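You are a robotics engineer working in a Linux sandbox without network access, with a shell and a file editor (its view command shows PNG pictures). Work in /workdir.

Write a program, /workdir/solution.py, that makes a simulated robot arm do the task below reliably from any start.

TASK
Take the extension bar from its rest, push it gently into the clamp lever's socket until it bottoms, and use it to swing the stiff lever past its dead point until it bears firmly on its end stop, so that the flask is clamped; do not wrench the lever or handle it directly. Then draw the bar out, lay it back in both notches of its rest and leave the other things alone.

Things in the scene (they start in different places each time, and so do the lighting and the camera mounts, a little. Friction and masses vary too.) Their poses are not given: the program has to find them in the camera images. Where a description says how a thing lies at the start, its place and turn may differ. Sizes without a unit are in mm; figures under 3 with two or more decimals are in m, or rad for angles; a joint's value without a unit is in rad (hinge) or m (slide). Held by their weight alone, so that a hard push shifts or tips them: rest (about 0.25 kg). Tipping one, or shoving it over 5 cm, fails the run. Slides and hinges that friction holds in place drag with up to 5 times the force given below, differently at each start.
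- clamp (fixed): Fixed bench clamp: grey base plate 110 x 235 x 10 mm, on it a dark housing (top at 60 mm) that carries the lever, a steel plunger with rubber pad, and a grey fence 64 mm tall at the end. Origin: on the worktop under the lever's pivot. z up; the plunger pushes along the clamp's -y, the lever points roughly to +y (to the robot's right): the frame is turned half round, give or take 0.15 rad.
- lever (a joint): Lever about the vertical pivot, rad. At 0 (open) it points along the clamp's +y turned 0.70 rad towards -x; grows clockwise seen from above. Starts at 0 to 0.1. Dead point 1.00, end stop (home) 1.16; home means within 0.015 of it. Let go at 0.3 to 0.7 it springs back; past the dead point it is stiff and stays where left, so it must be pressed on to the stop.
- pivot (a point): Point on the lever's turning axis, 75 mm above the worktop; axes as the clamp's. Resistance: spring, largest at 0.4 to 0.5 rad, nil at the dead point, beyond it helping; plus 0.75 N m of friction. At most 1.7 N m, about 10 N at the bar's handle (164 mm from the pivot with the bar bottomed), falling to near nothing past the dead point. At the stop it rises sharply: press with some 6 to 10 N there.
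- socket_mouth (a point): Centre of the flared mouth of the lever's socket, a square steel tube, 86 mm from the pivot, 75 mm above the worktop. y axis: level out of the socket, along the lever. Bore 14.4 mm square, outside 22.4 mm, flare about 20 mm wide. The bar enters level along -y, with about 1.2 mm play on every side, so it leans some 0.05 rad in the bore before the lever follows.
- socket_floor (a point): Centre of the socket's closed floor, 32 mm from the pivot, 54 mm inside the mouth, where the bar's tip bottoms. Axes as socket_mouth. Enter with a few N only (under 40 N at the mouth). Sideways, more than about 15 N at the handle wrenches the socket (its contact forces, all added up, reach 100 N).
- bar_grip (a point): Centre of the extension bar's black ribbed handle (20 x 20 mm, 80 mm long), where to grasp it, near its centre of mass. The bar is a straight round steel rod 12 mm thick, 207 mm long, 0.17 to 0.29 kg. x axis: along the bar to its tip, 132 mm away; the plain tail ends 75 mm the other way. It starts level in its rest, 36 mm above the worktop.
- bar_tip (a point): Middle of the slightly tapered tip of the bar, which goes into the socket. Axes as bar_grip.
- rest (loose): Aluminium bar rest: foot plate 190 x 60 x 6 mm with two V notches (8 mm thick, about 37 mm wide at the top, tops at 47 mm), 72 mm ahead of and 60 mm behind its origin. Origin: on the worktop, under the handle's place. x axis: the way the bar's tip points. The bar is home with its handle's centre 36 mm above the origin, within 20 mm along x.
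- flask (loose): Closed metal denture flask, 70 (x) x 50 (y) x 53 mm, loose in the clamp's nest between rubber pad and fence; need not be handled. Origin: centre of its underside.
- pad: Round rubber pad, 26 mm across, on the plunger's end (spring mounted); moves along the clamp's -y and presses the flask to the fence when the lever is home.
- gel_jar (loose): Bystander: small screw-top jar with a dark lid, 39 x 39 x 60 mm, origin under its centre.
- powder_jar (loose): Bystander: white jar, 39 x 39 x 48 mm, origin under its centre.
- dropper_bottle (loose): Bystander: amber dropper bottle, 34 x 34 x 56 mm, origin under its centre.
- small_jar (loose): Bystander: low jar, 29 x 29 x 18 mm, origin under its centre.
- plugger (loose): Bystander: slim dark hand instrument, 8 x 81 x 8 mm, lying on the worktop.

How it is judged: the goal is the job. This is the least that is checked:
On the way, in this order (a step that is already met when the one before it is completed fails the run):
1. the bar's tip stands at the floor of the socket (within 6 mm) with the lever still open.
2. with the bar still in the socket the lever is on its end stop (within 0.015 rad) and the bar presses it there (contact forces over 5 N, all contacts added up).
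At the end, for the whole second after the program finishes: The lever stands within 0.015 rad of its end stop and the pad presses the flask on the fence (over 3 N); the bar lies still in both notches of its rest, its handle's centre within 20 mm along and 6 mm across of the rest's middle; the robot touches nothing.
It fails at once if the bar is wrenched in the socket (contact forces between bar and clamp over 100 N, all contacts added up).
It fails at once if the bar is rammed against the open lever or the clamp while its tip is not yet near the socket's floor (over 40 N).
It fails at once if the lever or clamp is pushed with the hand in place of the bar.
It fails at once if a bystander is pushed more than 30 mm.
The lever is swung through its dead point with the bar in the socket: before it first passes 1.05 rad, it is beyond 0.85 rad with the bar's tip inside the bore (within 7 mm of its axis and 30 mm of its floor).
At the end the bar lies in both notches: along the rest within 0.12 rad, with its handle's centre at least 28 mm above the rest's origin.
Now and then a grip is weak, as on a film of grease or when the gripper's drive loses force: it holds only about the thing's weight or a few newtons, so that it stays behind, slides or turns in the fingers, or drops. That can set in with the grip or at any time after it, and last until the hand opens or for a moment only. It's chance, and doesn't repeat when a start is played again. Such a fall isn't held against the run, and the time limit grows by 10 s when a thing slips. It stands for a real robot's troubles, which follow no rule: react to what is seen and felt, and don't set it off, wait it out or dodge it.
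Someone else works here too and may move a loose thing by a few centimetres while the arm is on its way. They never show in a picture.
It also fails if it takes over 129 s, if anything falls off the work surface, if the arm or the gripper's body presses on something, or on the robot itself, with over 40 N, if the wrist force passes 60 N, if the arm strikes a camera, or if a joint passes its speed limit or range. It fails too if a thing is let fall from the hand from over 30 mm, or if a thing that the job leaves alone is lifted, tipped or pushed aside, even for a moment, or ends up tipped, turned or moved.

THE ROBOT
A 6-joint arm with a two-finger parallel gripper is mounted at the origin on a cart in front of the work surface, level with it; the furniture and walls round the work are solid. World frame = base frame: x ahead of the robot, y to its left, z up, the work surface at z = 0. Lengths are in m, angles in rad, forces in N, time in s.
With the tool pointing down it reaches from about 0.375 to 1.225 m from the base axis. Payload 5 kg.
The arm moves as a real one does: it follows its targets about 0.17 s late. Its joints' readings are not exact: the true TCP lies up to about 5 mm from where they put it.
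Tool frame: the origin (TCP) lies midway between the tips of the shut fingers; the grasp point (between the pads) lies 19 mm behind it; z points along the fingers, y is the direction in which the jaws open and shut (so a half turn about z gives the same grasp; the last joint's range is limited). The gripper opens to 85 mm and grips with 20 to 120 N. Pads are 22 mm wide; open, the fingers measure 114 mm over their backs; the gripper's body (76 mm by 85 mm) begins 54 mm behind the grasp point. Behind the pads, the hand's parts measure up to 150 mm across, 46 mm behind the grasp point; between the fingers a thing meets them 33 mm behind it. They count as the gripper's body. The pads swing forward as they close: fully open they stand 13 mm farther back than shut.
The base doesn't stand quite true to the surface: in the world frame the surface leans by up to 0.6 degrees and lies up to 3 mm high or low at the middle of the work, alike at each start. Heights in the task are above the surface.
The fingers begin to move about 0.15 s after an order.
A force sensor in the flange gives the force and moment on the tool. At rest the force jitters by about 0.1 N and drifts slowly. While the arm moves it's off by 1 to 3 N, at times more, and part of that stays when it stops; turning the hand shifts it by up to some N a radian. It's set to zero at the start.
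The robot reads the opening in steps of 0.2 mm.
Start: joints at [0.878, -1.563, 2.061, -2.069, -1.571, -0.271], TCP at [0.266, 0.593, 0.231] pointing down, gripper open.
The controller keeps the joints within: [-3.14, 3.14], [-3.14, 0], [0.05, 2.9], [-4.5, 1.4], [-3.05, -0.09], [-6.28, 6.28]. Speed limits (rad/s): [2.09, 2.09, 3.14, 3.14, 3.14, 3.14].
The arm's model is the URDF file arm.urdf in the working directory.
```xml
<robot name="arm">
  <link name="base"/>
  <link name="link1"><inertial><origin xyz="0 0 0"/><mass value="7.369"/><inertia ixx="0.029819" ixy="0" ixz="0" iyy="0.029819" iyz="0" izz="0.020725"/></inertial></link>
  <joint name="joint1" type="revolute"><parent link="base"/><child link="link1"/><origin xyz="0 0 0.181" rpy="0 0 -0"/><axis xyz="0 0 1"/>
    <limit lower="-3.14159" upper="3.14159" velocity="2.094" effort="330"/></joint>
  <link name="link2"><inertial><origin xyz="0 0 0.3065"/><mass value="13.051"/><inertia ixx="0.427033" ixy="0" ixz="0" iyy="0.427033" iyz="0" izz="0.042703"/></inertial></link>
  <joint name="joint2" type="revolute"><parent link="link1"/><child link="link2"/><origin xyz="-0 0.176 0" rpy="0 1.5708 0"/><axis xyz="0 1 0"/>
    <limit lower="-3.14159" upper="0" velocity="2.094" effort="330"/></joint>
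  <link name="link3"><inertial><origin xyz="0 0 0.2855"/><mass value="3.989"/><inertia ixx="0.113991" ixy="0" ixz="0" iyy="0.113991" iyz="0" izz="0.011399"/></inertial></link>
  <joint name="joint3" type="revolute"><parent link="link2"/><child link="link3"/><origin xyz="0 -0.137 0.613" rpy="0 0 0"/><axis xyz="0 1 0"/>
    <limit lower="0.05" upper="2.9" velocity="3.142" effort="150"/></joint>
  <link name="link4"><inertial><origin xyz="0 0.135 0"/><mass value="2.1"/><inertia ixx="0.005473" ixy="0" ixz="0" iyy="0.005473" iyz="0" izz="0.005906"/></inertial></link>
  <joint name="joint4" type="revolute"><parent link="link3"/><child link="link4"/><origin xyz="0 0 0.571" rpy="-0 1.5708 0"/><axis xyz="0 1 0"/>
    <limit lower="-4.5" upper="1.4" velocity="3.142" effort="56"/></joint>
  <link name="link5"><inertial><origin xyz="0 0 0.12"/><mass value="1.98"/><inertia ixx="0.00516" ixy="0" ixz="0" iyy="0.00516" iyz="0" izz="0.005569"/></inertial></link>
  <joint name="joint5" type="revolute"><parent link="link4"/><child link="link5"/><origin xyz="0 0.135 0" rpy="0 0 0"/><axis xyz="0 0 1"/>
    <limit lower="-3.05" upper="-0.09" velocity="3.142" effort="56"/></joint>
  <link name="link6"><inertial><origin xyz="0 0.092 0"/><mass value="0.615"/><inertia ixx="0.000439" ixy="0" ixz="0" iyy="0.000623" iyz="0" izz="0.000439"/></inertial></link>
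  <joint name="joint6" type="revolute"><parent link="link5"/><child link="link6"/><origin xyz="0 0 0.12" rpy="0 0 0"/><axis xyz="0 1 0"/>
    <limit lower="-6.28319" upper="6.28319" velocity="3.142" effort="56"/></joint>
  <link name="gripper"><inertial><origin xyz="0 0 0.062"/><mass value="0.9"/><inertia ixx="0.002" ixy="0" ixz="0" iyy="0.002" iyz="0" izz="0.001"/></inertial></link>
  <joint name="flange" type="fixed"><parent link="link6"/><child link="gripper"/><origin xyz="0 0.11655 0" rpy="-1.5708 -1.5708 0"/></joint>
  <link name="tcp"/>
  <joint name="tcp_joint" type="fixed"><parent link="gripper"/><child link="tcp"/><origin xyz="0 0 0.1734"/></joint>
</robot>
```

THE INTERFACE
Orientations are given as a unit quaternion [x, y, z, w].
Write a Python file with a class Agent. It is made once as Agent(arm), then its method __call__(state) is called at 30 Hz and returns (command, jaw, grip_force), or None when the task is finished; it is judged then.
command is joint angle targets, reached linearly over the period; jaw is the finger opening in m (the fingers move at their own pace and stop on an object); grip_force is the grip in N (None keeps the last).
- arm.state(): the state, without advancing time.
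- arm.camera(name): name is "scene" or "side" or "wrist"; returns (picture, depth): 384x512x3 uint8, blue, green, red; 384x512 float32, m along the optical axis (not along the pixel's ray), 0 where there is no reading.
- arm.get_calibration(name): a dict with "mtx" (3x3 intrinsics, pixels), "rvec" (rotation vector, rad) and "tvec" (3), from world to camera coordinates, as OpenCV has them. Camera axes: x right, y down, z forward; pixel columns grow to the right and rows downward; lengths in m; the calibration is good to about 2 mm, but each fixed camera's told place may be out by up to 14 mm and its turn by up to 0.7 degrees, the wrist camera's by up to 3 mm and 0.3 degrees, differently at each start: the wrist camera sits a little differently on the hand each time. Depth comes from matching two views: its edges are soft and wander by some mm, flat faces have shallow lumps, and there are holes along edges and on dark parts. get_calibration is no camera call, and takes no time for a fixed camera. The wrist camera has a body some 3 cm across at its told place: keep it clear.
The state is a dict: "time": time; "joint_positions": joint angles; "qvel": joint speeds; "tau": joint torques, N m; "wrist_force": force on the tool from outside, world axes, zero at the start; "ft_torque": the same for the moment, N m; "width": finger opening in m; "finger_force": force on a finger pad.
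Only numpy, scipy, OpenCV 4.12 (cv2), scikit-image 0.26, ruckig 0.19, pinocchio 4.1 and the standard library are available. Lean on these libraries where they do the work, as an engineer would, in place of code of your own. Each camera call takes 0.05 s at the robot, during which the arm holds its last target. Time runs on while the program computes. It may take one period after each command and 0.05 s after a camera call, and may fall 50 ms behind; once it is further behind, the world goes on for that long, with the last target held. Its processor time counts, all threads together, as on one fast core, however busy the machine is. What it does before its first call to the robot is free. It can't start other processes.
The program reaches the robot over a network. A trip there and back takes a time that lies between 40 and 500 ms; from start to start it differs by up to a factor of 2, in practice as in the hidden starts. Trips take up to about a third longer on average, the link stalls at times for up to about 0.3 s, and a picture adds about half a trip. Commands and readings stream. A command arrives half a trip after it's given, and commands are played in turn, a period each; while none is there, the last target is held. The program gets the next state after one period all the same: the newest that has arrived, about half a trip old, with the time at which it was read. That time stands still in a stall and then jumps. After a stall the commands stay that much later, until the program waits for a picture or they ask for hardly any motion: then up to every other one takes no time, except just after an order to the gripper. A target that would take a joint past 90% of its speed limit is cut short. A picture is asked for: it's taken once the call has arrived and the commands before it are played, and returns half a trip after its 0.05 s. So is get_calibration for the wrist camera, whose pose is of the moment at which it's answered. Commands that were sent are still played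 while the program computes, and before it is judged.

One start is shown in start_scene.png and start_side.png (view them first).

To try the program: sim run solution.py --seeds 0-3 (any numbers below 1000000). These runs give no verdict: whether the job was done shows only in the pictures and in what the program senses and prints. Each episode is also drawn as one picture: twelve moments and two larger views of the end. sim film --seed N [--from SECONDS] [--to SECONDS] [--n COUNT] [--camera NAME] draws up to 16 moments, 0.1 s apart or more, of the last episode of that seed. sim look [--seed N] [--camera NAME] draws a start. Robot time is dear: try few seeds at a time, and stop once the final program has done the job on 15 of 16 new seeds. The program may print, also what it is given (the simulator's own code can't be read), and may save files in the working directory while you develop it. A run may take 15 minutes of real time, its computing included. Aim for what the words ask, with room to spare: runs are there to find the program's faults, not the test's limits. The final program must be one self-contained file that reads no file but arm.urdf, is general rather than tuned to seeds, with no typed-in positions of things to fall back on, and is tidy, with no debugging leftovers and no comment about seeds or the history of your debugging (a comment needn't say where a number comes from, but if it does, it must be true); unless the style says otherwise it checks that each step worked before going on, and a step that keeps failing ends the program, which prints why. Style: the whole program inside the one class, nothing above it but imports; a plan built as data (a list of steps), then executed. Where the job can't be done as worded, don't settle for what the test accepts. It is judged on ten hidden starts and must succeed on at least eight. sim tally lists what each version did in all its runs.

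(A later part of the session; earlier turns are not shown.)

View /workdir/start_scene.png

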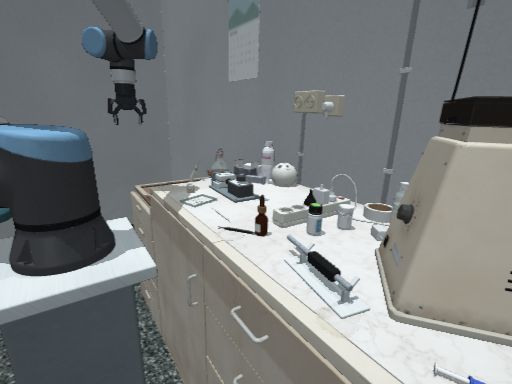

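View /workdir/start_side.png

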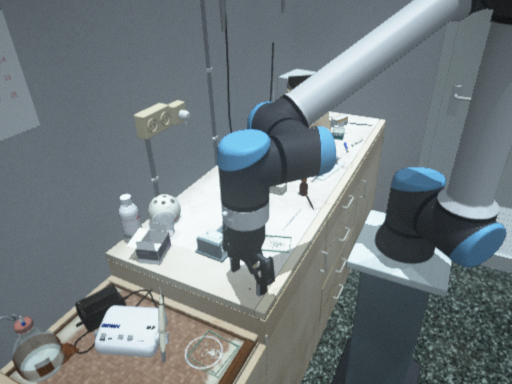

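```bash
cd /workdir; cat > solution.py <<'E'
from collections import Counter, deque, namedtuple
from itertools import product
from types import SimpleNamespace

import cv2
import numpy as np
import pinocchio as pin
import ruckig
from scipy import ndimage, optimize
from skimage import measure


class Agent:
    """Closes the bench clamp with its extension bar and lays the bar back in its rest.

    Everything is measured with the wrist camera, which rides on the tip's side of the hand.
    Frames of things have z up and x the way the bar's tip points when it is in them.
    Steps are generators that yield once per control period. Units are m, rad, N and s.
    """

    class Trouble(Exception):
        """A step's check has failed."""

    Step = namedtuple("Step", "name action needed resume")

    PERIOD = 1 / 30
    TIME_LIMIT = 129.0
    TRIES = 5

    # The bar, its rest and the clamp.
    TIP, TAIL, HALF_HANDLE, HALF_WIDTH, ROD_RADIUS = 0.132, 0.075, 0.040, 0.010, 0.006
    REST_HEIGHT = 0.036
    MOUTH, BORE_DEPTH, FLARE, SOCKET_HEIGHT = 0.086, 0.054, 0.007, 0.075
    OPEN_TURN, DEAD_POINT, HOME = 0.70, 1.00, 1.16
    SPRING_ZONE = (0.2, 0.8)

    # The hand.
    DOWN = pin.SE3(np.diag([1.0, -1.0, -1.0]), np.zeros(3))
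    GRASP_DEPTH = 0.019
    SENSOR = np.array([0.0, 0.0, -0.290])   # where the wrist's moments are taken, in the tool frame
    WIDE, NARROW, GRIP = 0.085, 0.042, 50.0

    # Working the socket.
    STAND_OFF = -0.010       # tip's depth before entering and after leaving
    SAFE_DEPTH = 0.024       # from this depth on the socket carries the bar alone
    USABLE_PLAY = 0.0016
    SWING_LEAN = 0.04
    MAX_TORQUE = 2.9
    PRESS_TORQUE = 1.3       # 8 N at the handle
    STOP_STIFFNESS = 60.0    # of arm, grip and end stop together, N m / rad

    # Viewpoints that cover the bench, and the grid on which its clutter is mapped.
    STATIONS = ((0.55, 0.22), (0.55, -0.10), (0.47, -0.27), (0.68, 0.05), (0.42, 0.05))
    STATION_HEIGHT = 0.27
    MAP_CORNER, MAP_SHAPE, MAP_CELL = np.array([0.1, -0.8]), (225, 400), 0.004

    def __init__(self, arm):
        self.arm = arm
        self.model = pin.buildModelFromUrdf("arm.urdf")
        self.data = self.model.createData()
        self.tcp = self.model.getFrameId("tcp")
        self.state = self.joints = self.target = None
        self.jaw = self.WIDE
        self.wrenches = deque(maxlen=3)
        self.tare = np.zeros((2, 3))
        self.clutter = np.full(self.MAP_SHAPE, np.nan)
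        self.clamp = self.rest = self.bar = None
        self.hold = None            # the bar's pose in the tool frame while it is held
        self.angle = 0.0            # the lever's
        self.lever_known = self.clamped = self.grip_trusted = False
        self.weak_ticks = 0
        self.routine = self.execute(self.make_plan())

    def __call__(self, state):
        self.state = state
        self.hand = self.forward(state["joint_positions"])
        self.wrenches.append(np.array([state["wrist_force"], state["ft_torque"]]) @ self.hand.rotation)
        try:
            next(self.routine)
        except StopIteration:
            return None
        return self.joints, self.jaw, self.GRIP

    # ------------------------------------------------------------------ the plan

    def make_plan(self):
        """Each step: its name, what it does, whether it is needed, and where to resume if it fails."""
        def always():
            return True

        def lever_open():
            return not self.clamped

        again = "free the hand"
        return [self.Step(*step) for step in (
            ("get ready", self.get_ready, always, "get ready"),
            ("find the clamp", self.find_clamp, always, "find the clamp"),
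            ("align the camera", self.align_camera, always, "find the clamp"),
            ("find the rest", self.find_rest, always, "find the rest"),
            ("free the hand", self.free_hand, lambda: self.jaw == 0, again),
            ("measure the lever", self.measure_lever, lambda: not self.lever_known, again),
            ("find the bar", self.find_bar, always, again),
            ("take the bar", self.take_bar, lambda: not (self.clamped and self.bar_is_home()), again),
            ("bottom the bar in the socket", self.insert_bar, lever_open, again),
            ("swing the lever home", self.swing_lever, lever_open, again),
            ("draw the bar out", self.draw_bar, lambda: self.hold is not None and self.seated(), again),
            ("lay the bar in its rest", self.lay_bar, lambda: self.hold is not None, again),
            ("inspect the lever", self.inspect_lever, lambda: self.state["time"] < self.TIME_LIMIT - 8, again),
        )]

    def execute(self, plan):
        names = [step.name for step in plan]
        failures = Counter()
        index = 0
        while index < len(plan):
            step = plan[index]
            index += 1
            if not step.needed():
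                continue
            try:
                yield from step.action()
            except self.Trouble as trouble:
                self.grip_trusted = False
                failures[step.name] += 1
                print(f"{self.state['time']:.1f} s: could not {step.name}: {trouble}")
                if failures[step.name] == self.TRIES:
                    print(f"Giving up after {self.TRIES} tries to {step.name}.")
                    return
                index = names.index(step.resume)
        print("Done: the flask is clamped and the bar is back in its rest.")

    def require(self, condition, complaint):
        if not condition:
            raise self.Trouble(complaint)

    # ------------------------------------------------------------------ the steps

    def get_ready(self):
        """Learn how the camera sits on the hand and how long a trip over the network takes."""
        self.joints, self.target = np.array(self.state["joint_positions"]), self.hand
        calibration = self.arm.get_calibration("wrist")
        self.trip = float(np.clip(self.arm.state()["time"] - self.state["time"], 0.3, 0.6))
        world = pin.SE3(pin.exp3(np.ravel(calibration["rvec"])), np.ravel(calibration["tvec"]))
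        self.mount = (world * self.hand).inverse()
        self.intrinsics = np.array(calibration["mtx"])
        rows, columns = np.mgrid[:384, :512]
        self.rays = np.stack([columns, rows, np.ones_like(rows)], axis=-1) @ np.linalg.inv(self.intrinsics).T
        yield

    def find_clamp(self):
        for station in self.STATIONS:
            view = yield from self.survey(station)
            lever = self.fit_lever(view, np.pi / 2 + self.OPEN_TURN + np.arange(-0.7, 0.7, 0.08))
            if lever is None:
                continue
            yaws = self.heading(lever) - self.OPEN_TURN + np.arange(-0.1, 0.25, 0.04)
            base = self.fit_flat(view, self.clamp_outline, 0.010, 0.005, yaws, lever.translation, 0.3)
            if base is not None:
                self.clamp = base
                self.place_lever(lever)
                return
        raise self.Trouble("it is not in sight")

    def align_camera(self):
        """See the pivot with the hand turned as at either end of the swing, and make both views agree."""
        yaws = [self.heading(self.lever(self.angle))]
        turned, first = yield from self.view_lever(self.HOME, yaws)
        straight, second = yield from self.view_lever(self.angle, yaws)
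        turn = (turned.hand.rotation - straight.hand.rotation)[:2, :2]
        shift = np.append(np.linalg.solve(turn, (second.translation - first.translation)[:2]), 0.0)
        self.require(np.linalg.norm(shift) < 0.008, "the two views of the pivot disagree")
        self.mount = self.frame(*shift) * self.mount
        self.place_lever(self.frame(*(straight.hand.rotation @ shift)) * second)
        self.lever_known = True

    def find_rest(self):
        for number, station in enumerate(self.STATIONS[1:] + self.STATIONS[:1]):
            view = yield from self.survey(station)
            self.bar = self.spot_bar(view)
            if self.bar is not None:
                self.rest = self.fit_rest(view, self.bar)
            if self.rest is not None:
                return
        raise self.Trouble("no rest with the bar in it is in sight")

    def free_hand(self):
        """Let go of the bar where something carries it, so that it can be gripped afresh."""
        yield from self.settle()
        if self.hold is not None and self.state["width"] > self.ROD_RADIUS:
            view = yield from self.look()
            self.hold = self.measure_hold(view) or self.hold
            self.bar = view.hand * self.hold
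            if not self.seated():
                yield from self.set_bar_down()
        yield from self.release()

    def measure_lever(self):
        yaws = [self.heading(self.lever(angle)) for angle in np.arange(0, self.HOME + 0.08, 0.08)]
        _, lever = yield from self.view_lever(self.angle, yaws)
        self.place_lever(lever)
        self.lever_known = True

    def find_bar(self):
        """Look where the bar was last known to be, then more widely; end just above its handle."""
        self.jaw = self.WIDE
        above = [self.frame(*self.bar.translation[:2], self.bar.translation[2] + rise, self.heading(self.bar))
                 for rise in (0.10, 0.20)]
        for spot in above + [self.frame(*station, self.STATION_HEIGHT, np.pi / 2) for station in self.STATIONS]:
            yield from self.travel(spot * self.DOWN)
            view = yield from self.look()
            bar = self.spot_bar(view)
            if bar is not None:
                break
        self.require(bar is not None, "it is not in sight")
        self.rest = self.fit_rest(view, self.rest) or self.rest
        for _ in range(4):
            self.bar = bar
            yield from self.travel(self.frame(z=0.060) * self.grasp_pose(view))
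            view = yield from self.look()
            bar = self.fit_bar(view, self.bar) or self.spot_bar(view)
            self.require(bar is not None, "it has gone from under the hand")
            if self.distance(bar, self.bar) < 0.008:
                self.bar, self.grasp = bar, None
                self.grasp = self.grasp_pose(view)
                return
        raise self.Trouble("it does not lie still")

    def take_bar(self):
        self.jaw = self.NARROW
        yield from self.move(self.frame(z=0.010) * self.grasp, 0.10)
        yield from self.move(self.grasp, 0.03)
        self.jaw = 0.0
        yield from self.wait(2.0 + self.trip, until=lambda: self.state["finger_force"] > 0.8 * self.GRIP)
        self.require(abs(self.state["width"] - 2 * self.HALF_WIDTH) < 0.004, "the fingers are not on the handle")
        self.require(self.state["finger_force"] > 0.6 * self.GRIP, "the grip is weak")
        self.hold, self.grip_trusted = self.grasp.actInv(self.bar), True
        if not self.seated():
            yield from self.move(self.frame(z=0.025) * self.target, 0.06)
            yield from self.check_hold(slack=2.0)

    def insert_bar(self):
        if self.seated():
            depth, lean = min(self.depth(), self.BORE_DEPTH - 0.003), (0.0, 0.0)
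            yield from self.move_bar(self.in_socket(depth), 0.01, limit=15.0)
        else:
            depth, lean = self.STAND_OFF, self.choose_lean()
            yield from self.carry(self.in_socket(depth, lean))
            yield from self.check_hold()
            yield from self.move_bar(self.in_socket(depth, lean), 0.10)
            yield from self.check_hold()
            yield from self.move_bar(self.in_socket(depth, lean), 0.01)
        self.lever_known = False
        yield from self.slide(depth, self.BORE_DEPTH - 0.003, lean, 0.011)
        yield from self.zero_forces()
        bottomed = yield from self.touch(self.in_socket(self.BORE_DEPTH + 0.003), lambda: -self.bar_force()[0] > 2.0)
        yield from self.check_hold()
        self.require(bottomed, "the socket's floor was not felt")

    def swing_lever(self):
        """Swing briskly past the dead point, creep on to the stop, press on it, then take the load off."""
        start, depth = self.angle, self.depth() - 0.001
        torques = []

        def pose(angle):
            self.angle = angle
            lean = self.SWING_LEAN * min(1.0, (angle - start) / 0.04)
            return self.in_socket(depth, yaw=-lean) * self.hold.inverse()

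        def resisted():
            torque = self.lever_torque()
            self.require(torque < self.MAX_TORQUE, f"the lever resists with {torque:.1f} N m")
            if self.angle > max(self.DEAD_POINT, start + 0.04):
                torques.append(torque)
            return self.angle > self.HOME - 0.03 and torque > max(min(torques, default=torque) + 0.2, 0.6)

        yield from self.move_bar(self.in_socket(depth), 0.005)
        yield from self.zero_forces()
        try:
            yield from self.follow(pose, start, max(start, self.HOME - 0.025), 0.2, 0.25, resisted)
            stopped = yield from self.follow(pose, self.angle, self.HOME + 0.08, 0.014, 0.25, resisted)
            self.require(stopped, "no end stop was felt")
            firm = max(self.PRESS_TORQUE, min(torques) + 0.5)
            for _ in range(4):
                yield from self.settle()
                shortfall = firm - self.lever_torque()
                if shortfall < 0.1:
                    break
                yield from self.follow(pose, self.angle, self.angle + shortfall / self.STOP_STIFFNESS, 0.02, 0.25)
            self.require(shortfall < 0.1, "the lever does not bear firmly on its stop")
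        except self.Trouble:
            self.grip_trusted = False
            if self.SPRING_ZONE[0] < self.angle < self.SPRING_ZONE[1] + 0.1:
                yield from self.follow(pose, self.angle, max(start, self.SPRING_ZONE[0]), 0.3, 0.6)
            raise
        self.angle = self.HOME
        yield from self.move_bar(self.in_socket(depth), 0.02, limit=np.inf)
        view = yield from self.look()
        self.require(abs(self.socket_angle(view) - self.HOME) < 0.03, "the lever has stopped short of home")
        self.clamped = self.lever_known = True
        yield from self.check_hold(view)

    def draw_bar(self):
        depth = self.depth()
        yield from self.move_bar(self.in_socket(depth), 0.01, limit=15.0)
        lean, midway = self.choose_lean(), min(depth, self.SAFE_DEPTH + 0.006)
        for start, end in ((depth, midway), (midway, self.STAND_OFF)):
            yield from self.slide(start, end, lean, 0.018)
            yield from self.check_hold()

    def lay_bar(self):
        """Find the rest anew from above, lay the bar in it and see that it lies there."""
        yield from self.carry(self.rest * self.frame(x=0.02, z=self.REST_HEIGHT))
        for _ in range(5):
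            view = yield from self.check_hold()
            rest = self.fit_rest(view, self.rest)
            if rest is None:
                yield from self.move_bar(self.rest * self.frame(0.02, -0.03, 0.22))
                continue
            still, self.rest = self.distance(rest, self.rest) < 0.004, rest
            hover = self.rest * self.frame(z=self.REST_HEIGHT + 0.04)
            if still and self.distance(self.bar, hover) < 0.005:
                break
            yield from self.move_bar(hover, 0.15)
        else:
            raise self.Trouble("the rest is not seen clearly")
        yield from self.lower_into_rest()
        yield from self.release()
        view = yield from self.look()
        self.rest = self.fit_rest(view, self.rest) or self.rest
        bar = self.spot_bar(view)
        self.require(bar is not None, "the bar is not in sight")
        self.bar = bar
        self.require(self.bar_is_home(), "it does not lie in both notches")

    def inspect_lever(self):
        yield from self.measure_lever()
        self.clamped = abs(self.angle - self.HOME) < 0.025
        self.require(self.clamped, f"it stands at {self.angle:.3f} rad")

    # ------------------------------------------------------------------ handling the bar

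    def grasp_pose(self, view):
        """The tool's pose for gripping the handle, with the fingertips clear of the worktop."""
        height = self.local(view.bench, self.bar.translation)[2]
        return self.bar * self.frame(z=-min(self.GRASP_DEPTH, height - 0.004)) * self.DOWN

    def check_hold(self, view=None, slack=1.0):
        """See that the bar has not slid or turned in the fingers."""
        if view is None:
            view = yield from self.look()
        hold = self.measure_hold(view)
        self.require(hold is not None, "the bar is not seen in the hand")
        change = self.hold.actInv(hold)
        slid, turned = np.hypot(*change.translation[::2]), abs(change.rotation[2, 0])
        seated = self.seated()
        self.require(slid < 0.002 * slack and turned < (0.06 if seated else 0.02 * slack),
                     f"the bar has slid {slid * 1000:.1f} mm and turned {turned:.2f} rad in the fingers")
        if not seated:
            self.hold = hold
        self.bar = view.hand * self.hold
        return view

    def watch_grip(self):
        """Track the held bar, and break off as soon as the fingers lose it or go slack."""
        if self.hold is None:
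            return
        width = self.state["width"]
        self.weak_ticks = self.weak_ticks + 1 if self.state["finger_force"] < 0.4 * self.GRIP else 0
        if width < self.ROD_RADIUS:
            self.hold = None
            raise self.Trouble("the bar has left the fingers")
        self.bar = self.hand * self.hold
        if self.grip_trusted:
            self.require(abs(width - 2 * self.HALF_WIDTH) < 0.004, "the handle has shifted between the fingers")
            self.require(self.weak_ticks < 6, "the grip has gone slack")

    def release(self):
        self.hold, self.jaw = None, max(self.NARROW, self.state["width"])
        yield from self.wait(1.5 + self.trip, until=lambda: self.state["width"] > self.jaw - 0.004)
        self.require(self.state["width"] > self.NARROW - 0.01, "the fingers do not open")
        yield from self.move(self.frame(z=0.045) * self.target, 0.15)
        self.jaw = self.WIDE
        yield from self.move(self.frame(z=0.055) * self.target)

    def lower_into_rest(self):
        yield from self.move_bar(self.rest * self.frame(z=self.REST_HEIGHT + 0.0025), 0.06)
        yield from self.zero_forces()
        yield from self.touch(self.rest * self.frame(z=self.REST_HEIGHT - 0.002), lambda: self.bar_force()[2] > 1.5)

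    def set_bar_down(self):
        """Put a badly held bar in its rest if that is right below, or else on clear worktop."""
        over_rest = self.rest.actInv(self.bar)
        if np.hypot(*over_rest.translation[:2]) < 0.02 and abs(self.hold.rotation[2, 0]) < 0.2:
            yield from self.move_bar(self.rest * self.frame(z=max(over_rest.translation[2], self.REST_HEIGHT + 0.01)))
            yield from self.lower_into_rest()
            return
        if self.depth() > self.STAND_OFF:
            back = self.bar.rotation[:, 0] * (self.STAND_OFF - self.depth())
            yield from self.move(self.frame(*back[:2]) * self.target, 0.02)
        droop = max(0.0, self.hold.act(np.array([self.TIP, 0, 0]))[2] + self.GRASP_DEPTH)
        upright = self.frame(z=-self.GRASP_DEPTH) * self.DOWN
        spot = self.clear_spot() * self.frame(z=self.GRASP_DEPTH + 0.006)
        yield from self.carry(spot, upright, droop)
        yield from self.move(spot * upright.inverse(), 0.06)

    def carry(self, goal, hold=None, droop=0.0):
        """Bring the bar above the goal, over as bare a stretch of worktop as there is."""
        hold = hold or self.hold
        start = self.target * hold
        first, last = self.flat(start), self.flat(goal)
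        last[2] = first[2] + self.wrap(last[2] - first[2])
        low, high = np.minimum(first, last) - 0.08, np.maximum(first, last) + 0.08
        vias = np.array([first, *product(np.arange(low[0], high[0], 0.02), np.arange(low[1], high[1], 0.02),
                                         (first[2], last[2]))])
        routes = np.concatenate([np.linspace(first, vias, 12), np.linspace(vias, last, 12)])
        legs = np.linalg.norm(np.diff(routes * [1, 1, 0.1], axis=0), axis=2)
        hazard = self.under_bar(self.obstacles(0.03, unseen=0.1), routes).mean(axis=2)
        best = np.argmin((legs * (hazard[1:] + 0.015)).sum(axis=0))
        height = self.under_bar(self.obstacles(0.05), routes[:, best]).max() + 0.035 + droop
        height = max(height, goal.translation[2] + 0.05)
        rise = self.frame(z=max(0.0, height - start.translation[2])) * start
        via = self.frame(*vias[best, :2], height, vias[best, 2])
        arrival = self.frame(z=height - goal.translation[2]) * goal
        for pose in (rise, via, arrival) if best else (rise, arrival):
            yield from self.move(pose * hold.inverse(), 0.3)

    def clear_spot(self):
        """The nearest place where the bar can lie on bare worktop with room for the fingers."""
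        here = self.flat(self.bar)
        steps = np.arange(-0.3, 0.3, 0.02)
        offsets = np.array(list(product(steps, steps, (-0.6, -0.3, 0.0, 0.3, 0.6))))
        hazard = self.under_bar(self.obstacles(0.05, unseen=0.1), here + offsets).max(axis=1)
        cost = 50 * np.maximum(hazard, 0.006) + np.linalg.norm(offsets * [1, 1, 0.1], axis=1)
        x, y, yaw = here + offsets[np.argmin(cost)]
        bench = min(self.clamp, self.rest, key=lambda pose: self.distance(pose, self.bar))
        return self.frame(x, y, -self.local(bench, np.array([x, y, 0.0]))[2], yaw)

    def bar_is_home(self):
        bar = self.rest.actInv(self.bar)
        offset = np.abs(bar.translation - [0, 0, self.REST_HEIGHT])
        return bool(np.all(offset < [0.012, 0.004, 0.004])) and bar.rotation[0, 0] > np.cos(0.05)

    # ------------------------------------------------------------------ the lever and its socket

    def lever(self, angle):
        """The lever's frame at an angle: on the worktop under the pivot, x from the mouth inwards."""
        return self.clamp * self.frame(yaw=self.OPEN_TURN - angle)

    def place_lever(self, lever):
        self.angle = self.OPEN_TURN - self.heading(self.clamp.actInv(lever))
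        self.clamp = lever * self.frame(yaw=self.angle - self.OPEN_TURN)

    def view_lever(self, angle, yaws):
        """Find the lever from close above, with the hand turned as for the given lever angle."""
        yield from self.travel(self.lever(angle) * self.frame(x=-0.09, z=0.125) * self.DOWN)
        view = yield from self.look()
        lever = self.fit_lever(view, yaws, self.clamp.translation)
        self.require(lever is not None, "the lever is not seen")
        return view, lever

    def depth(self):
        """How far the bar's tip is inside the circle on which the socket's mouth moves."""
        return self.MOUTH - np.hypot(*self.local(self.clamp, self.bar.act(np.array([self.TIP, 0, 0])))[:2])

    def seated(self):
        height = self.local(self.clamp, self.bar.act(np.array([self.TIP, 0, 0])))[2]
        return self.depth() > self.SAFE_DEPTH and abs(height - self.SOCKET_HEIGHT) < 0.008

    def in_socket(self, depth, lean=(0.0, 0.0), yaw=0.0):
        """The bar's pose with its tip at a depth; its lean (pitch, yaw) shrinks to what the bore allows."""
        engaged = max(depth - self.FLARE, 0.0)
        allowed = self.USABLE_PLAY / (engaged + 1e-6) * np.clip((self.BORE_DEPTH - 0.003 - depth) / 0.01, 0, 1)
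        pitch, turn = np.clip(lean, -allowed, allowed)
        middle = self.lever(self.angle) * self.frame(depth - engaged / 2 - self.MOUTH, 0, self.SOCKET_HEIGHT)
        tilt = pin.SE3(pin.rpy.rpyToMatrix(0.0, pitch, turn + yaw), np.zeros(3))
        return middle * tilt * self.frame(x=engaged / 2 - self.TIP)

    def choose_lean(self):
        """The least lean with which the bar's tail clears whatever stands before the socket."""
        cells = np.argwhere(self.clutter > 0.04)
        tops = np.column_stack([self.MAP_CORNER + (cells + 0.5) * self.MAP_CELL, self.clutter[tuple(cells.T)]])
        tops = tops[np.linalg.norm(tops - self.in_socket(0.0).translation, axis=1) < 0.13]
        tail = np.linspace(-self.TAIL, 0.0, 12)[:, None] * [1, 0, 0]

        def merit(lean):
            poses = [self.in_socket(depth, lean) for depth in np.arange(self.STAND_OFF, self.BORE_DEPTH, 0.004)]
            gaps = np.vstack([tail @ pose.rotation.T + pose.translation for pose in poses])[:, None] - tops
            gaps[..., 2] = np.maximum(gaps[..., 2], 0)
            return np.linalg.norm(gaps, axis=2).min(initial=0.03) - 0.01 * np.abs(lean).sum()

        return max(product((0.0, 0.06, 0.12, 0.18), (0.0, -0.06, 0.06, -0.12, 0.12)), key=merit)

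    def slide(self, start, end, lean, speed):
        """Move the bar along the bore, giving way to sideways forces."""
        nominal = self.clamp
        give = np.zeros(3)

        def pose(depth):
            force = self.bar_force()
            excess = force - np.clip(force, [-np.inf, -1.5, -2.5], [np.inf, 1.5, 2.5])
            give[:] = np.clip(give + 1.5e-4 * self.PERIOD * excess, -0.002, 0.002)
            self.clamp = self.frame(*(self.bar.rotation @ give)) * nominal
            return self.in_socket(depth, lean) * self.hold.inverse()

        yield from self.zero_forces()
        if (yield from self.follow(pose, start, end, speed, 0.03, lambda: np.linalg.norm(self.bar_force()) > 9.0)):
            yield from self.move(self.hand, 0.03, limit=np.inf)
            raise self.Trouble("the bar binds")

    # ------------------------------------------------------------------ forces

    def zero_forces(self):
        yield from self.settle()
        self.tare = np.mean(self.wrenches, axis=0)

    def bar_wrench(self):
        """Force and moment on the tool since the last zeroing, in the held bar's axes."""
        return (np.mean(self.wrenches, axis=0) - self.tare) @ self.hold.rotation

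    def bar_force(self):
        """The force on the bar; its level parts come from the moments, which drift far less."""
        force, moment = self.bar_wrench()
        arm = self.local(self.hold, self.SENSOR)[2]
        return np.array([-moment[1] / arm, moment[0] / arm, force[2]])

    def lever_torque(self):
        """The torque about the pivot with which the lever resists being closed."""
        radius = self.MOUTH - self.depth() + self.TIP - self.local(self.hold, self.SENSOR)[0]
        return self.bar_wrench()[1, 2] - radius * self.bar_force()[1]

    # ------------------------------------------------------------------ motion

    def forward(self, joints):
        pin.framesForwardKinematics(self.model, self.data, np.asarray(joints, float))
        return self.data.oMf[self.tcp].copy()

    def command(self, pose):
        """Spend one period on the way to a tool pose."""
        self.watch_grip()
        joints = self.joints.copy()
        for _ in range(4):
            error = pin.log6(self.forward(joints).actInv(pose)).vector
            joints += np.linalg.solve(pin.computeFrameJacobian(self.model, self.data, joints, self.tcp), error)
        inside = np.minimum(joints - self.model.lowerPositionLimit, self.model.upperPositionLimit - joints)
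        self.require(inside.min() > 0.03 and np.abs(joints - self.joints).max() < 0.1, "the pose is out of reach")
        self.joints, self.target = joints, pose
        yield

    def wait(self, seconds, until=lambda: False):
        end = self.state["time"] + seconds
        while self.state["time"] < end and not until():
            yield from self.command(self.target)

    def settle(self):
        """Wait until the readings show the arm at its last target."""
        yield from self.wait(self.trip + 0.35)

    def follow(self, path, start, end, speed, acceleration, stop=lambda: False):
        """Run a path's parameter smoothly from start to end; True if the stop condition cut it short."""
        limits = ruckig.InputParameter(1)
        limits.current_position, limits.target_position = [start], [end]
        limits.max_velocity, limits.max_acceleration, limits.max_jerk = [speed], [acceleration], [7 * acceleration]
        trajectory = ruckig.Trajectory(1)
        ruckig.Ruckig(1).calculate(limits, trajectory)
        for time in np.arange(0.0, trajectory.duration, self.PERIOD) + self.PERIOD:
            yield from self.command(path(trajectory.at_time(min(time, trajectory.duration))[0][0]))
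            if stop():
                return True
        return False

    def glide(self, goal, speed, stop):
        """Move the tool in a straight line, turning it evenly."""
        start = self.target
        shift, turn = goal.translation - start.translation, pin.log3(start.rotation.T @ goal.rotation)
        length = max(np.linalg.norm(shift), 0.25 * np.linalg.norm(turn), 1e-6)

        def pose(done):
            return pin.SE3(start.rotation @ pin.exp3(turn * done / length), start.translation + shift * done / length)

        return (yield from self.follow(pose, 0.0, length, speed, 0.7, stop))

    def move(self, goal, speed=0.35, limit=22.0):
        """A move on which nothing should be met: back off if the force grows beyond the limit."""
        allowed = np.linalg.norm(self.wrenches[-1][0]) + limit
        if (yield from self.glide(goal, speed, lambda: np.linalg.norm(self.wrenches[-1][0]) > allowed)):
            yield from self.glide(self.hand, 0.35, lambda: False)
            raise self.Trouble("the hand has met something")

    def move_bar(self, goal, speed=0.3, limit=22.0):
        yield from self.move(goal * self.hold.inverse(), speed, limit)

    def touch(self, goal, felt):
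        """Creep the bar towards a goal until contact is felt, and stay where that was."""
        touched = yield from self.glide(goal * self.hold.inverse(), 0.001, felt)
        if not touched:
            yield from self.wait(self.trip + 0.2, until=felt)
            touched = felt()
        if touched:
            yield from self.glide(self.hand, 0.01, lambda: False)
        return touched

    def travel(self, goal):
        """Move the empty hand, over the top of whatever stands between."""
        start, end = self.target.translation, goal.translation
        if np.linalg.norm((end - start)[:2]) > 0.05:
            height = self.under(self.obstacles(0.06), np.linspace(start, end, 30)[:, :2]).max() + 0.025
            if start[2] < height:
                yield from self.move(self.frame(z=height - start[2]) * self.target)
            if end[2] < height:
                yield from self.move(self.frame(z=height - end[2]) * goal)
        yield from self.move(goal)

    # ------------------------------------------------------------------ the map of the bench

    def survey(self, station):
        """Look down from a station and enter what is seen in the map."""
        yield from self.travel(self.frame(*station, self.STATION_HEIGHT, np.pi / 2) * self.DOWN)
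        view = yield from self.look()
        seen = view.smooth & view.beyond_hand & (view.height > -0.01)
        points = view.points[seen]
        np.fmax.at(self.clutter, self.cells(points[:, :2]), points[:, 2])
        return view

    def cells(self, xy):
        index = np.clip(((xy - self.MAP_CORNER) / self.MAP_CELL).astype(int), 0, np.array(self.MAP_SHAPE) - 1)
        return index[..., 0], index[..., 1]

    def obstacles(self, margin, unseen=0.0):
        """The map's heights, spread sideways by a margin; large unseen areas get the given height."""
        known = ndimage.binary_closing(~np.isnan(self.clutter), iterations=3)
        heights = np.where(known, np.nan_to_num(self.clutter), unseen).astype(np.float32)
        size = 2 * round(margin / self.MAP_CELL) + 1
        return cv2.dilate(heights, cv2.getStructuringElement(cv2.MORPH_ELLIPSE, (size, size)))

    def under(self, heights, xy):
        return heights[self.cells(xy)]

    def under_bar(self, heights, places):
        """The heights along the bar's length, for an array of places (x, y, heading)."""
        ahead = np.stack([np.cos(places[..., 2]), np.sin(places[..., 2])], axis=-1)
        along = np.linspace(-self.TAIL, self.TIP, 9)[:, None]
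        return self.under(heights, places[..., None, :2] + along * ahead[..., None, :])

    # ------------------------------------------------------------------ vision

    def look(self):
        for _ in range(9):
            yield from self.command(self.target)
        picture, depth = self.arm.camera("wrist")
        self.state = self.arm.state()
        self.hand = self.forward(self.state["joint_positions"])
        return self.make_view(picture, depth, self.hand)

    def make_view(self, picture, depth, hand):
        """Turn a wrist picture into world points, with the worktop's plane fitted to them."""
        camera = hand * self.mount
        depth = depth[tuple(ndimage.distance_transform_edt(depth == 0, return_distances=False, return_indices=True))]
        points = (self.rays * depth[..., None]) @ camera.rotation.T + camera.translation
        sample = points[::4, ::4].reshape(-1, 3)
        sample = sample[np.abs(sample[:, 2]) < 0.015]
        self.require(len(sample) > 300, "the worktop is not in sight")
        design = np.column_stack([sample[:, :2], np.ones(len(sample))])
        plane = np.array([0.0, 0.0, np.median(sample[:, 2])])
        for band in (0.006, 0.003, 0.002, 0.002):
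            on = np.abs(design @ plane - sample[:, 2]) < band
            plane = np.linalg.lstsq(design[on], sample[on, 2], rcond=None)[0]
        bench = self.aimed([0, 0, plane[2]], [1, 0, plane[0]], [-plane[0], -plane[1], 1])
        in_hand = (points - hand.translation) @ hand.rotation[:, 2] < 0.0
        return SimpleNamespace(
            hand=hand, camera=camera, bench=bench, points=points, depth=depth, grey=picture.max(axis=2),
            height=((points - bench.translation) @ bench.rotation[:, 2]).astype(np.float32),
            smooth=cv2.morphologyEx(depth, cv2.MORPH_GRADIENT, np.ones((3, 3))) < 0.012,
            beyond_hand=~ndimage.binary_dilation(in_hand, iterations=4))

    @staticmethod
    def box(x, y, centre, half_x, half_y):
        """Signed distance to a rectangle that lies on the x axis."""
        dx, dy = np.abs(x - centre) - half_x, np.abs(y) - half_y
        return np.hypot(np.maximum(dx, 0), np.maximum(dy, 0)) + np.minimum(np.maximum(dx, dy), 0)

    def lever_outline(self, x, y):
        """The round hub and the tube with its flare."""
        half_width = 0.0112 + 0.25 * np.clip(-x - 0.075, 0, 0.011)
        return np.minimum(self.box(x, y, -self.MOUTH / 2, self.MOUTH / 2, half_width), np.hypot(x, y) - 0.020)

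    def clamp_outline(self, x, y):
        return self.box(x, y, 0.068, 0.1175, 0.055)

    def rest_outline(self, x, y):
        return self.box(x, y, 0.006, 0.095, 0.030)

    def fit_lever(self, view, yaws, near=None):
        return self.fit_flat(view, self.lever_outline, 0.085, 0.010, yaws, near, 0.65)

    def fit_rest(self, view, near):
        yaws = self.heading(near) + np.arange(-0.45, 0.46, 0.05)
        return self.fit_flat(view, self.rest_outline, 0.006, 0.003, yaws, near.translation, 0.25)

    def fit_flat(self, view, outline, top, drop, yaws, near, min_score):
        """Find a part by the outline of its flat top, which lies at a known height; None if it isn't seen.

        A template match in plan view finds it roughly. The outline is then fitted to the contour
        that runs `drop` below the top. Whatever stands higher may hide the part and is ignored.
        """
        cell, half = 0.002, 100
        height = cv2.GaussianBlur(view.height, (0, 0), 0.8)
        hidden = ndimage.binary_dilation(height > top + drop + 0.002, iterations=2)
        evidence = np.where(hidden, 0, np.where(height < top - drop, -1, 1)).astype(np.float32)
        face = view.camera.actInv(view.bench * self.frame(z=top))
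        to_picture = self.intrinsics @ np.column_stack([face.rotation[:, :2], face.translation])
        centre, size = (view.hand.translation, half + 150) if near is None else (near, half + 40)
        corner = self.local(view.bench, centre)[:2] - size * cell
        to_face = np.array([[cell, 0, corner[0]], [0, cell, corner[1]], [0, 0, 1]])
        plan_view = cv2.warpPerspective(evidence, to_picture @ to_face, (2 * size + 1, 2 * size + 1),
                                        flags=cv2.INTER_LINEAR | cv2.WARP_INVERSE_MAP)

        def misfit(fit, x, y):
            x, y, cos, sin = x - fit[0], y - fit[1], np.cos(fit[2]), np.sin(fit[2])
            return outline(x * cos + y * sin, y * cos - x * sin) - fit[3]

        def match(yaw):
            distance = misfit([0, 0, yaw, 0], *np.mgrid[-half:half + 1, -half:half + 1][::-1] * cell)
            inside, around = np.abs(distance + 0.006) < 0.006, np.abs(distance - 0.006) < 0.006
            template = (inside / inside.sum() - around / around.sum()).astype(np.float32) / 2
            _, score, _, place = cv2.minMaxLoc(cv2.matchTemplate(plan_view, template, cv2.TM_CCORR))
            return score, [*(corner + (np.array(place) + half) * cell), yaw, 0.0]

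        score, guess = max(map(match, yaws))
        if score < min_score:
            return None
        rows, columns = np.vstack(measure.find_contours(height, top - drop, mask=~hidden)).T
        edge = np.linalg.solve(to_picture, np.stack([columns, rows, np.ones_like(rows)]))
        edge = edge[:2] / edge[2]
        edge = edge[:, np.abs(misfit(guess, *edge)) < 0.006]
        if edge.shape[1] < 100:
            return None
        fit = optimize.least_squares(misfit, guess, args=tuple(edge), loss="cauchy", f_scale=0.001,
                                     x_scale=[1, 1, 10, 1])
        if np.linalg.svd(fit.jac[:, :2], compute_uv=False)[-1] < 2.5:     # the edges seen leave it free to slide
            return None
        return view.bench * self.frame(fit.x[0], fit.x[1], 0.0, fit.x[2])

    def socket_angle(self, view):
        """The lever's angle from the top of its tube, which shows even with the bar in the hand."""
        x, y, z = self.local(self.lever(self.angle), view.points.reshape(-1, 3)).T
        tube = (np.abs(np.hypot(x, y) - 0.066) < 0.010) & (x < 0) & (np.abs(z - 0.086) < 0.006)
        self.require(tube.sum() > 200, "the socket is not in sight")
        return self.angle + np.mean(np.arctan2(y[tube], -x[tube]))

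    def spot_bar(self, view):
        """Find the bar wherever it lies, starting from dark patches the size of its handle."""
        standing = view.smooth & view.beyond_hand & (view.height > 0.008) & (view.height < 0.15)
        for darkness in (30, 45, 60, 20):
            patches = measure.label(ndimage.binary_opening(standing & (view.grey < darkness)))
            found = []
            for patch in measure.regionprops(patches):
                if patch.num_pixels < 150:
                    continue
                points = view.points[tuple(patch.coords.T)]
                centre = points.mean(axis=0)
                variances, axes = np.linalg.eigh(np.cov(points.T))
                width, length = np.sqrt(12 * variances[1:])
                if 0.055 < length < 0.10 and 0.010 < width < 0.032:
                    centre[2] -= 0.008
                    found += [self.fit_bar(view, self.aimed(centre, way * axes[:, 2], [0, 0, 1])) for way in (1, -1)]
            bar = self.likeliest_bar(view, found)
            if bar is not None:
                return bar
        return None

    def measure_hold(self, view):
        """The bar's pose in the tool frame, however it has turned in the fingers; None if it isn't there."""
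        bar = self.fit_bar(view, view.hand * self.hold)
        if bar is None:
            bar = self.likeliest_bar(view, [
                self.fit_bar(view, view.hand * self.aimed([shift, 0, -0.012], [1, 0, np.tan(pitch)], [0, 0, -1]))
                for shift, pitch in product((-0.025, 0.0, 0.025), np.arange(-0.4, 1.1, 0.2))])
        return bar and view.hand.actInv(bar)

    def likeliest_bar(self, view, bars):
        return max((bar for bar in bars if bar is not None), key=lambda bar: self.bar_support(view, bar), default=None)

    def fit_bar(self, view, bar):
        """Refine a guess of the bar's pose; None unless the picture bears the result out."""
        close = np.linalg.norm(view.points - bar.translation, axis=2) < 0.16
        points, grey = view.points[close], view.grey[close]
        x, y, z = self.local(self.clamp, points).T
        free = (np.hypot(x, y) > self.MOUTH + 0.004) | (np.abs(z - self.SOCKET_HEIGHT) > 0.02)
        points, grey = points[free], grey[free]
        rays = points - view.camera.translation
        rays /= np.linalg.norm(rays, axis=1, keepdims=True)
        for radius in (0.016, 0.011, 0.008, 0.0075):
            x, y, z = self.local(bar, points).T
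            above = (np.abs(y) < 0.006) & (np.abs(z - self.HALF_WIDTH) < radius - 0.005)
            handle = above & (np.abs(x) < self.HALF_HANDLE - 0.005)
            rod = (np.hypot(y, z) < radius) & (np.abs(x) > self.HALF_HANDLE + 0.007)
            rod &= (x > 0.004 - self.TAIL) & (x < self.TIP - 0.004)
            if handle.sum() < 30 or rod.sum() < 100:
                return None
            # Seen from any side, a rod's surface lies on average pi/4 of its radius before its axis.
            axis = self.local(bar, points[rod] + rays[rod] * self.ROD_RADIUS * np.pi / 4)
            anchor = [x[handle].mean(), 0.0, np.median(z[handle]) - self.HALF_WIDTH]
            weights = np.append(np.ones(len(axis)), np.sqrt(0.05 * len(axis)))
            axis = np.vstack([axis, anchor])
            slope, offset = np.polyfit(axis[:, 0], axis[:, 1:], 1, w=weights)
            black = above & (z - offset[1] - slope[1] * x > 0.0078) & (np.abs(x) < 0.075)
            black &= grey < (np.median(grey[handle]) + np.median(grey[rod])) / 2
            if black.sum() < 30:
                return None
            shift = np.percentile(x[black], 99) - self.HALF_HANDLE
            bar = bar * self.aimed([shift, *(offset + slope * shift)], [1, *slope], [0, 0, 1])
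        return bar if self.bar_support(view, bar) >= 0.018 else None

    def bar_support(self, view, bar):
        """The length of thin rod seen where a pose predicts it, less twice the length seen to be missing."""
        step = 0.002
        along = np.arange(0.004 - self.TAIL, self.TIP - 0.004, step)
        along = along[np.abs(along) > self.HALF_HANDLE + 0.004]
        lines = np.array([[(x, y, 0.0) for x in along] for y in (0.0, -0.012, 0.012)])
        lines = self.local(view.camera, lines @ bar.rotation.T + bar.translation)
        columns, rows, _ = np.moveaxis(lines @ self.intrinsics.T / lines[..., 2:], -1, 0)
        middle, left, right = ndimage.map_coordinates(view.depth, [rows, columns], order=0, cval=np.nan) - lines[..., 2]
        seen = (np.abs(middle + self.ROD_RADIUS) < 0.004) & (np.fmax(left, right) > 0)
        return step * (seen.sum() - 2 * (middle > 0.002).sum())

    # ------------------------------------------------------------------ geometry

    @staticmethod
    def frame(x=0.0, y=0.0, z=0.0, yaw=0.0):
        return pin.SE3(pin.rpy.rpyToMatrix(0.0, 0.0, yaw), np.array([x, y, z], float))

    @staticmethod
    def aimed(origin, ahead, up):
        x = np.divide(ahead, np.linalg.norm(ahead))
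        y = np.cross(up, x)
        y /= np.linalg.norm(y)
        return pin.SE3(np.column_stack([x, y, np.cross(x, y)]), np.array(origin, float))

    @staticmethod
    def local(pose, points):
        return (points - pose.translation) @ pose.rotation

    @staticmethod
    def distance(one, other):
        return np.linalg.norm(one.translation - other.translation)

    @staticmethod
    def heading(pose):
        return np.arctan2(pose.rotation[1, 0], pose.rotation[0, 0])

    @staticmethod
    def wrap(angle):
        return (angle + np.pi) % (2 * np.pi) - np.pi

    def flat(self, pose):
        return np.array([*pose.translation[:2], self.heading(pose)])
E
cat > dev/wrap.py <<'E'

import pickle, os, traceback
Base = Agent
class Agent(Base):
    def __init__(s, arm):
        s.log=[]; s.shots=[]; s.tag=''; s.t0=0; s.peak={}; s.fired=set(); s.over=None
        super().__init__(arm)
    def make_plan(s):
        def w(st):
            def act():
                s.tag=st.name; s.t0=s.state['time']; s.notes=[]
                try: yield from st.action()
                finally:
                    if s.notes or VERB: print(f"  [{s.t0:.1f}-{s.state['time']:.1f}] {st.name}:",*s.notes)
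            return st._replace(action=act)
        return [w(x) for x in super().make_plan()]
    def f(s,p): return None if p is None else '(%.1f %.1f %.1f y%.3f p%.3f)'%(*(p.translation*1e3),s.heading(p),p.rotation[2,0])
    def make_view(s,im,dp,hand):
        s.shots.append((im,dp,None,s.state,s.tag,s.mount.homogeneous,s.intrinsics,s.hold and s.hold.homogeneous,s.clamp and s.clamp.homogeneous))
        return super().make_view(im,dp,hand)
    def measure_hold(s,v):
        h=super().measure_hold(v); s.notes.append('H'+str(s.f(h))); return h
    def spot_bar(s,v):
        h=super().spot_bar(v); s.notes.append('B'+str(s.f(h))); return h
    def fit_rest(s,v,n):
        h=super().fit_rest(v,n); s.notes.append('R'+str(s.f(h))); return h
    def place_lever(s,l):
        super().place_lever(l); s.notes.append('C'+s.f(s.clamp)+' a=%.3f'%s.angle)
    def choose_lean(s):
        h=super().choose_lean(); s.notes.append('lean'+str(h)); return h
    def socket_angle(s,v):
        h=super().socket_angle(v); s.notes.append('sock %.3f'%h); return h
    def touch(s,g,f):
        r=yield from super().touch(g,f); s.notes.append('touch %s left %.1f'%(r,1e3*s.distance(g,s.hand*s.hold))); return r
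    def slide(s,*a):
        c=s.clamp; s.fm=np.zeros(3)
        try: yield from super().slide(*a)
        finally: s.notes.append('give %.1f F%s'%(1e3*s.distance(c,s.clamp),np.round(s.fm,1))); s.fm=None
    def zero_forces(s):
        yield from super().zero_forces()
        if getattr(s,'fm',None) is not None: s.fm=np.zeros(3)
    def swing_lever(s):
        s.tq=[]
        try: yield from super().swing_lever()
        finally:
            if s.tq:
                q=np.array(s.tq); e=q[q[:,0]>1.13]; m=q[q[:,1].argmax()]
                s.notes.append('peak tq %.2f H %.1f Mz %.2f sum~%.0f'%(*m[1:4],q[:,4].max()))
                if len(e): s.notes.append('base %.2f press %.2f H %.1f at %.3f'%(e[:,1].min(),e[:,1].max(),e[:,2].max(),e[:,0].max()))
    def lever_torque(s):
        t=super().lever_torque(); H=-s.bar_force()[1]; F2=(.078*H-t)/-.043
        s.tq.append((s.angle,t,H,-s.bar_wrench()[1,2],abs(F2)+abs(H+F2))); return t
    def dump(s):
        n=len(os.listdir('data')); pickle.dump((s.shots,s.log,s.clutter),open(f'data/r{n}.pkl','wb')); print('saved',n)
    def __call__(s, st):
        try: r=super().__call__(st)
        except Exception:
            print(traceback.format_exc()); r=None
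        if r is None or st['time']>150: s.dump(); return None
        if getattr(s,'fm',None) is not None and s.hold is not None: s.fm=np.maximum(s.fm,abs(s.bar_force()))
        s.log.append((st,s.joints.copy(),s.tag))
        for k,(tag,dt,dur,jaw) in enumerate(INJECT):
            if k not in s.fired and s.tag.startswith(tag) and st['time']>s.t0+dt: s.fired.add(k); s.over=(st['time']+dur,jaw); print('INJECT',round(st['time'],1))
        if s.over and st['time']<s.over[0] and r[1]==0: r=(r[0],s.over[1],r[2])
        return r
E
cat > dev/go.sh <<'E'
#!/bin/bash
# go.sh seeds [inject] [verbose]
cd /workdir; (cat solution.py; echo "INJECT=${2:-[]}; VERB=${3:-0}"; cat dev/wrap.py) > dev/dbg.py; sim run dev/dbg.py --seeds $1
E
chmod +x dev/go.sh
cat > dev/off.py <<'E'
import sys,time; sys.path.insert(0,'dev'); sys.path.insert(0,'.')
from u import *
from solution import Agent
a=Agent(None)
f=lambda p: None if p is None else '(%.1f %.1f %.1f y%.3f p%.3f)'%(*(p.translation*1e3),a.heading(p),p.rotation[2,0])
for fn,cl in (('e2_3',(.5755,.158,.0036,1.269)),('e2_4',(.53,.233,.003,1.755))):
  S,L=pickle.load(open(f'data/{fn}.pkl','rb'));a.clamp=a.frame(*cl)
  for im,dp,cal,st,tag,mount in S[3:]:
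    a.intrinsics=cal['mtx'];a.mount=pin.SE3(mount);v,u=np.mgrid[:384,:512];a.rays=np.stack([u,v,u*0+1],-1)@np.linalg.inv(a.intrinsics).T
    t0=time.time();V=a.make_view(im,dp,pin.SE3(fk(st['joint_positions'])))
    if st['width']>.03:
      b=a.spot_bar(V);print(fn,tag,'bar',f(b),b and a.bar_support(V,b),b and f(a.fit_rest(V,b)),round(time.time()-t0,2));R=b
    else:
      a.hold=a.frame(z=-.019)*a.DOWN;h=a.measure_hold(V);print(fn,tag,'hold',f(h),h and a.bar_support(V,V.hand*h),round(time.time()-t0,2),f(a.fit_rest(V,R)))
      if tag=='unload':a.angle=1.16;print(a.socket_angle(V))
E
OMP_NUM_THREADS=1 python3 dev/off.py
```

```text
e2_3  bar (445.3 -312.6 34.0 y1.791 p-0.003) 0.098 (443.2 -304.3 -0.1 y1.783 p0.009) 0.19
e2_3  bar (445.3 -312.9 34.4 y1.784 p0.004) 0.1 (443.6 -304.7 -1.2 y1.788 p0.008) 0.17
e2_3 lift hold (-1.1 0.8 -16.1 y0.002 p0.050) 0.068 0.05 (444.2 -304.5 -0.9 y1.788 p0.008)
e2_3 carry hold (-2.1 0.6 -16.9 y0.007 p0.262) 0.08 0.08 None
e2_4  bar (387.6 -253.9 33.1 y1.366 p0.003) 0.096 (386.8 -258.0 -1.0 y1.358 p0.008) 0.14
e2_4  bar (388.2 -254.1 33.9 y1.361 p0.005) 0.096 (387.0 -258.0 -1.8 y1.362 p0.009) 0.18
e2_4 lift hold (-8.8 0.3 -18.3 y-0.001 p0.001) 0.074 0.06 (387.2 -257.6 -1.4 y1.366 p0.009)
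e2_4 carry hold (-8.8 0.2 -18.3 y0.001 p0.002) 0.074 0.08 None
e2_4 bottom hold (-8.8 0.3 -18.4 y-0.002 p0.005) 0.042 0.07 None
e2_4 swing hold (-8.7 0.6 -18.2 y0.009 p0.014) 0.048 0.08 None
e2_4 unload hold (-9.0 -0.1 -18.6 y0.007 p0.009) 0.04 0.07 None
1.161991763980471
e2_4 draw hold (-8.7 0.3 -18.4 y-0.001 p0.003) 0.074 0.09 None
e2_4 draw hold (-9.0 0.3 -18.6 y-0.001 p0.004) 0.074 0.05 (386.8 -258.7 -1.6 y1.365 p0.009)
e2_4 draw hold (-8.7 0.4 -18.3 y-0.001 p0.001) 0.074 0.08 (387.2 -258.3 -2.1 y1.362 p0.009)
e2_4 open bar (387.3 -259.6 34.1 y1.365 p0.006) 0.098 (387.1 -258.5 -1.5 y1.364 p0.010) 0.19
```

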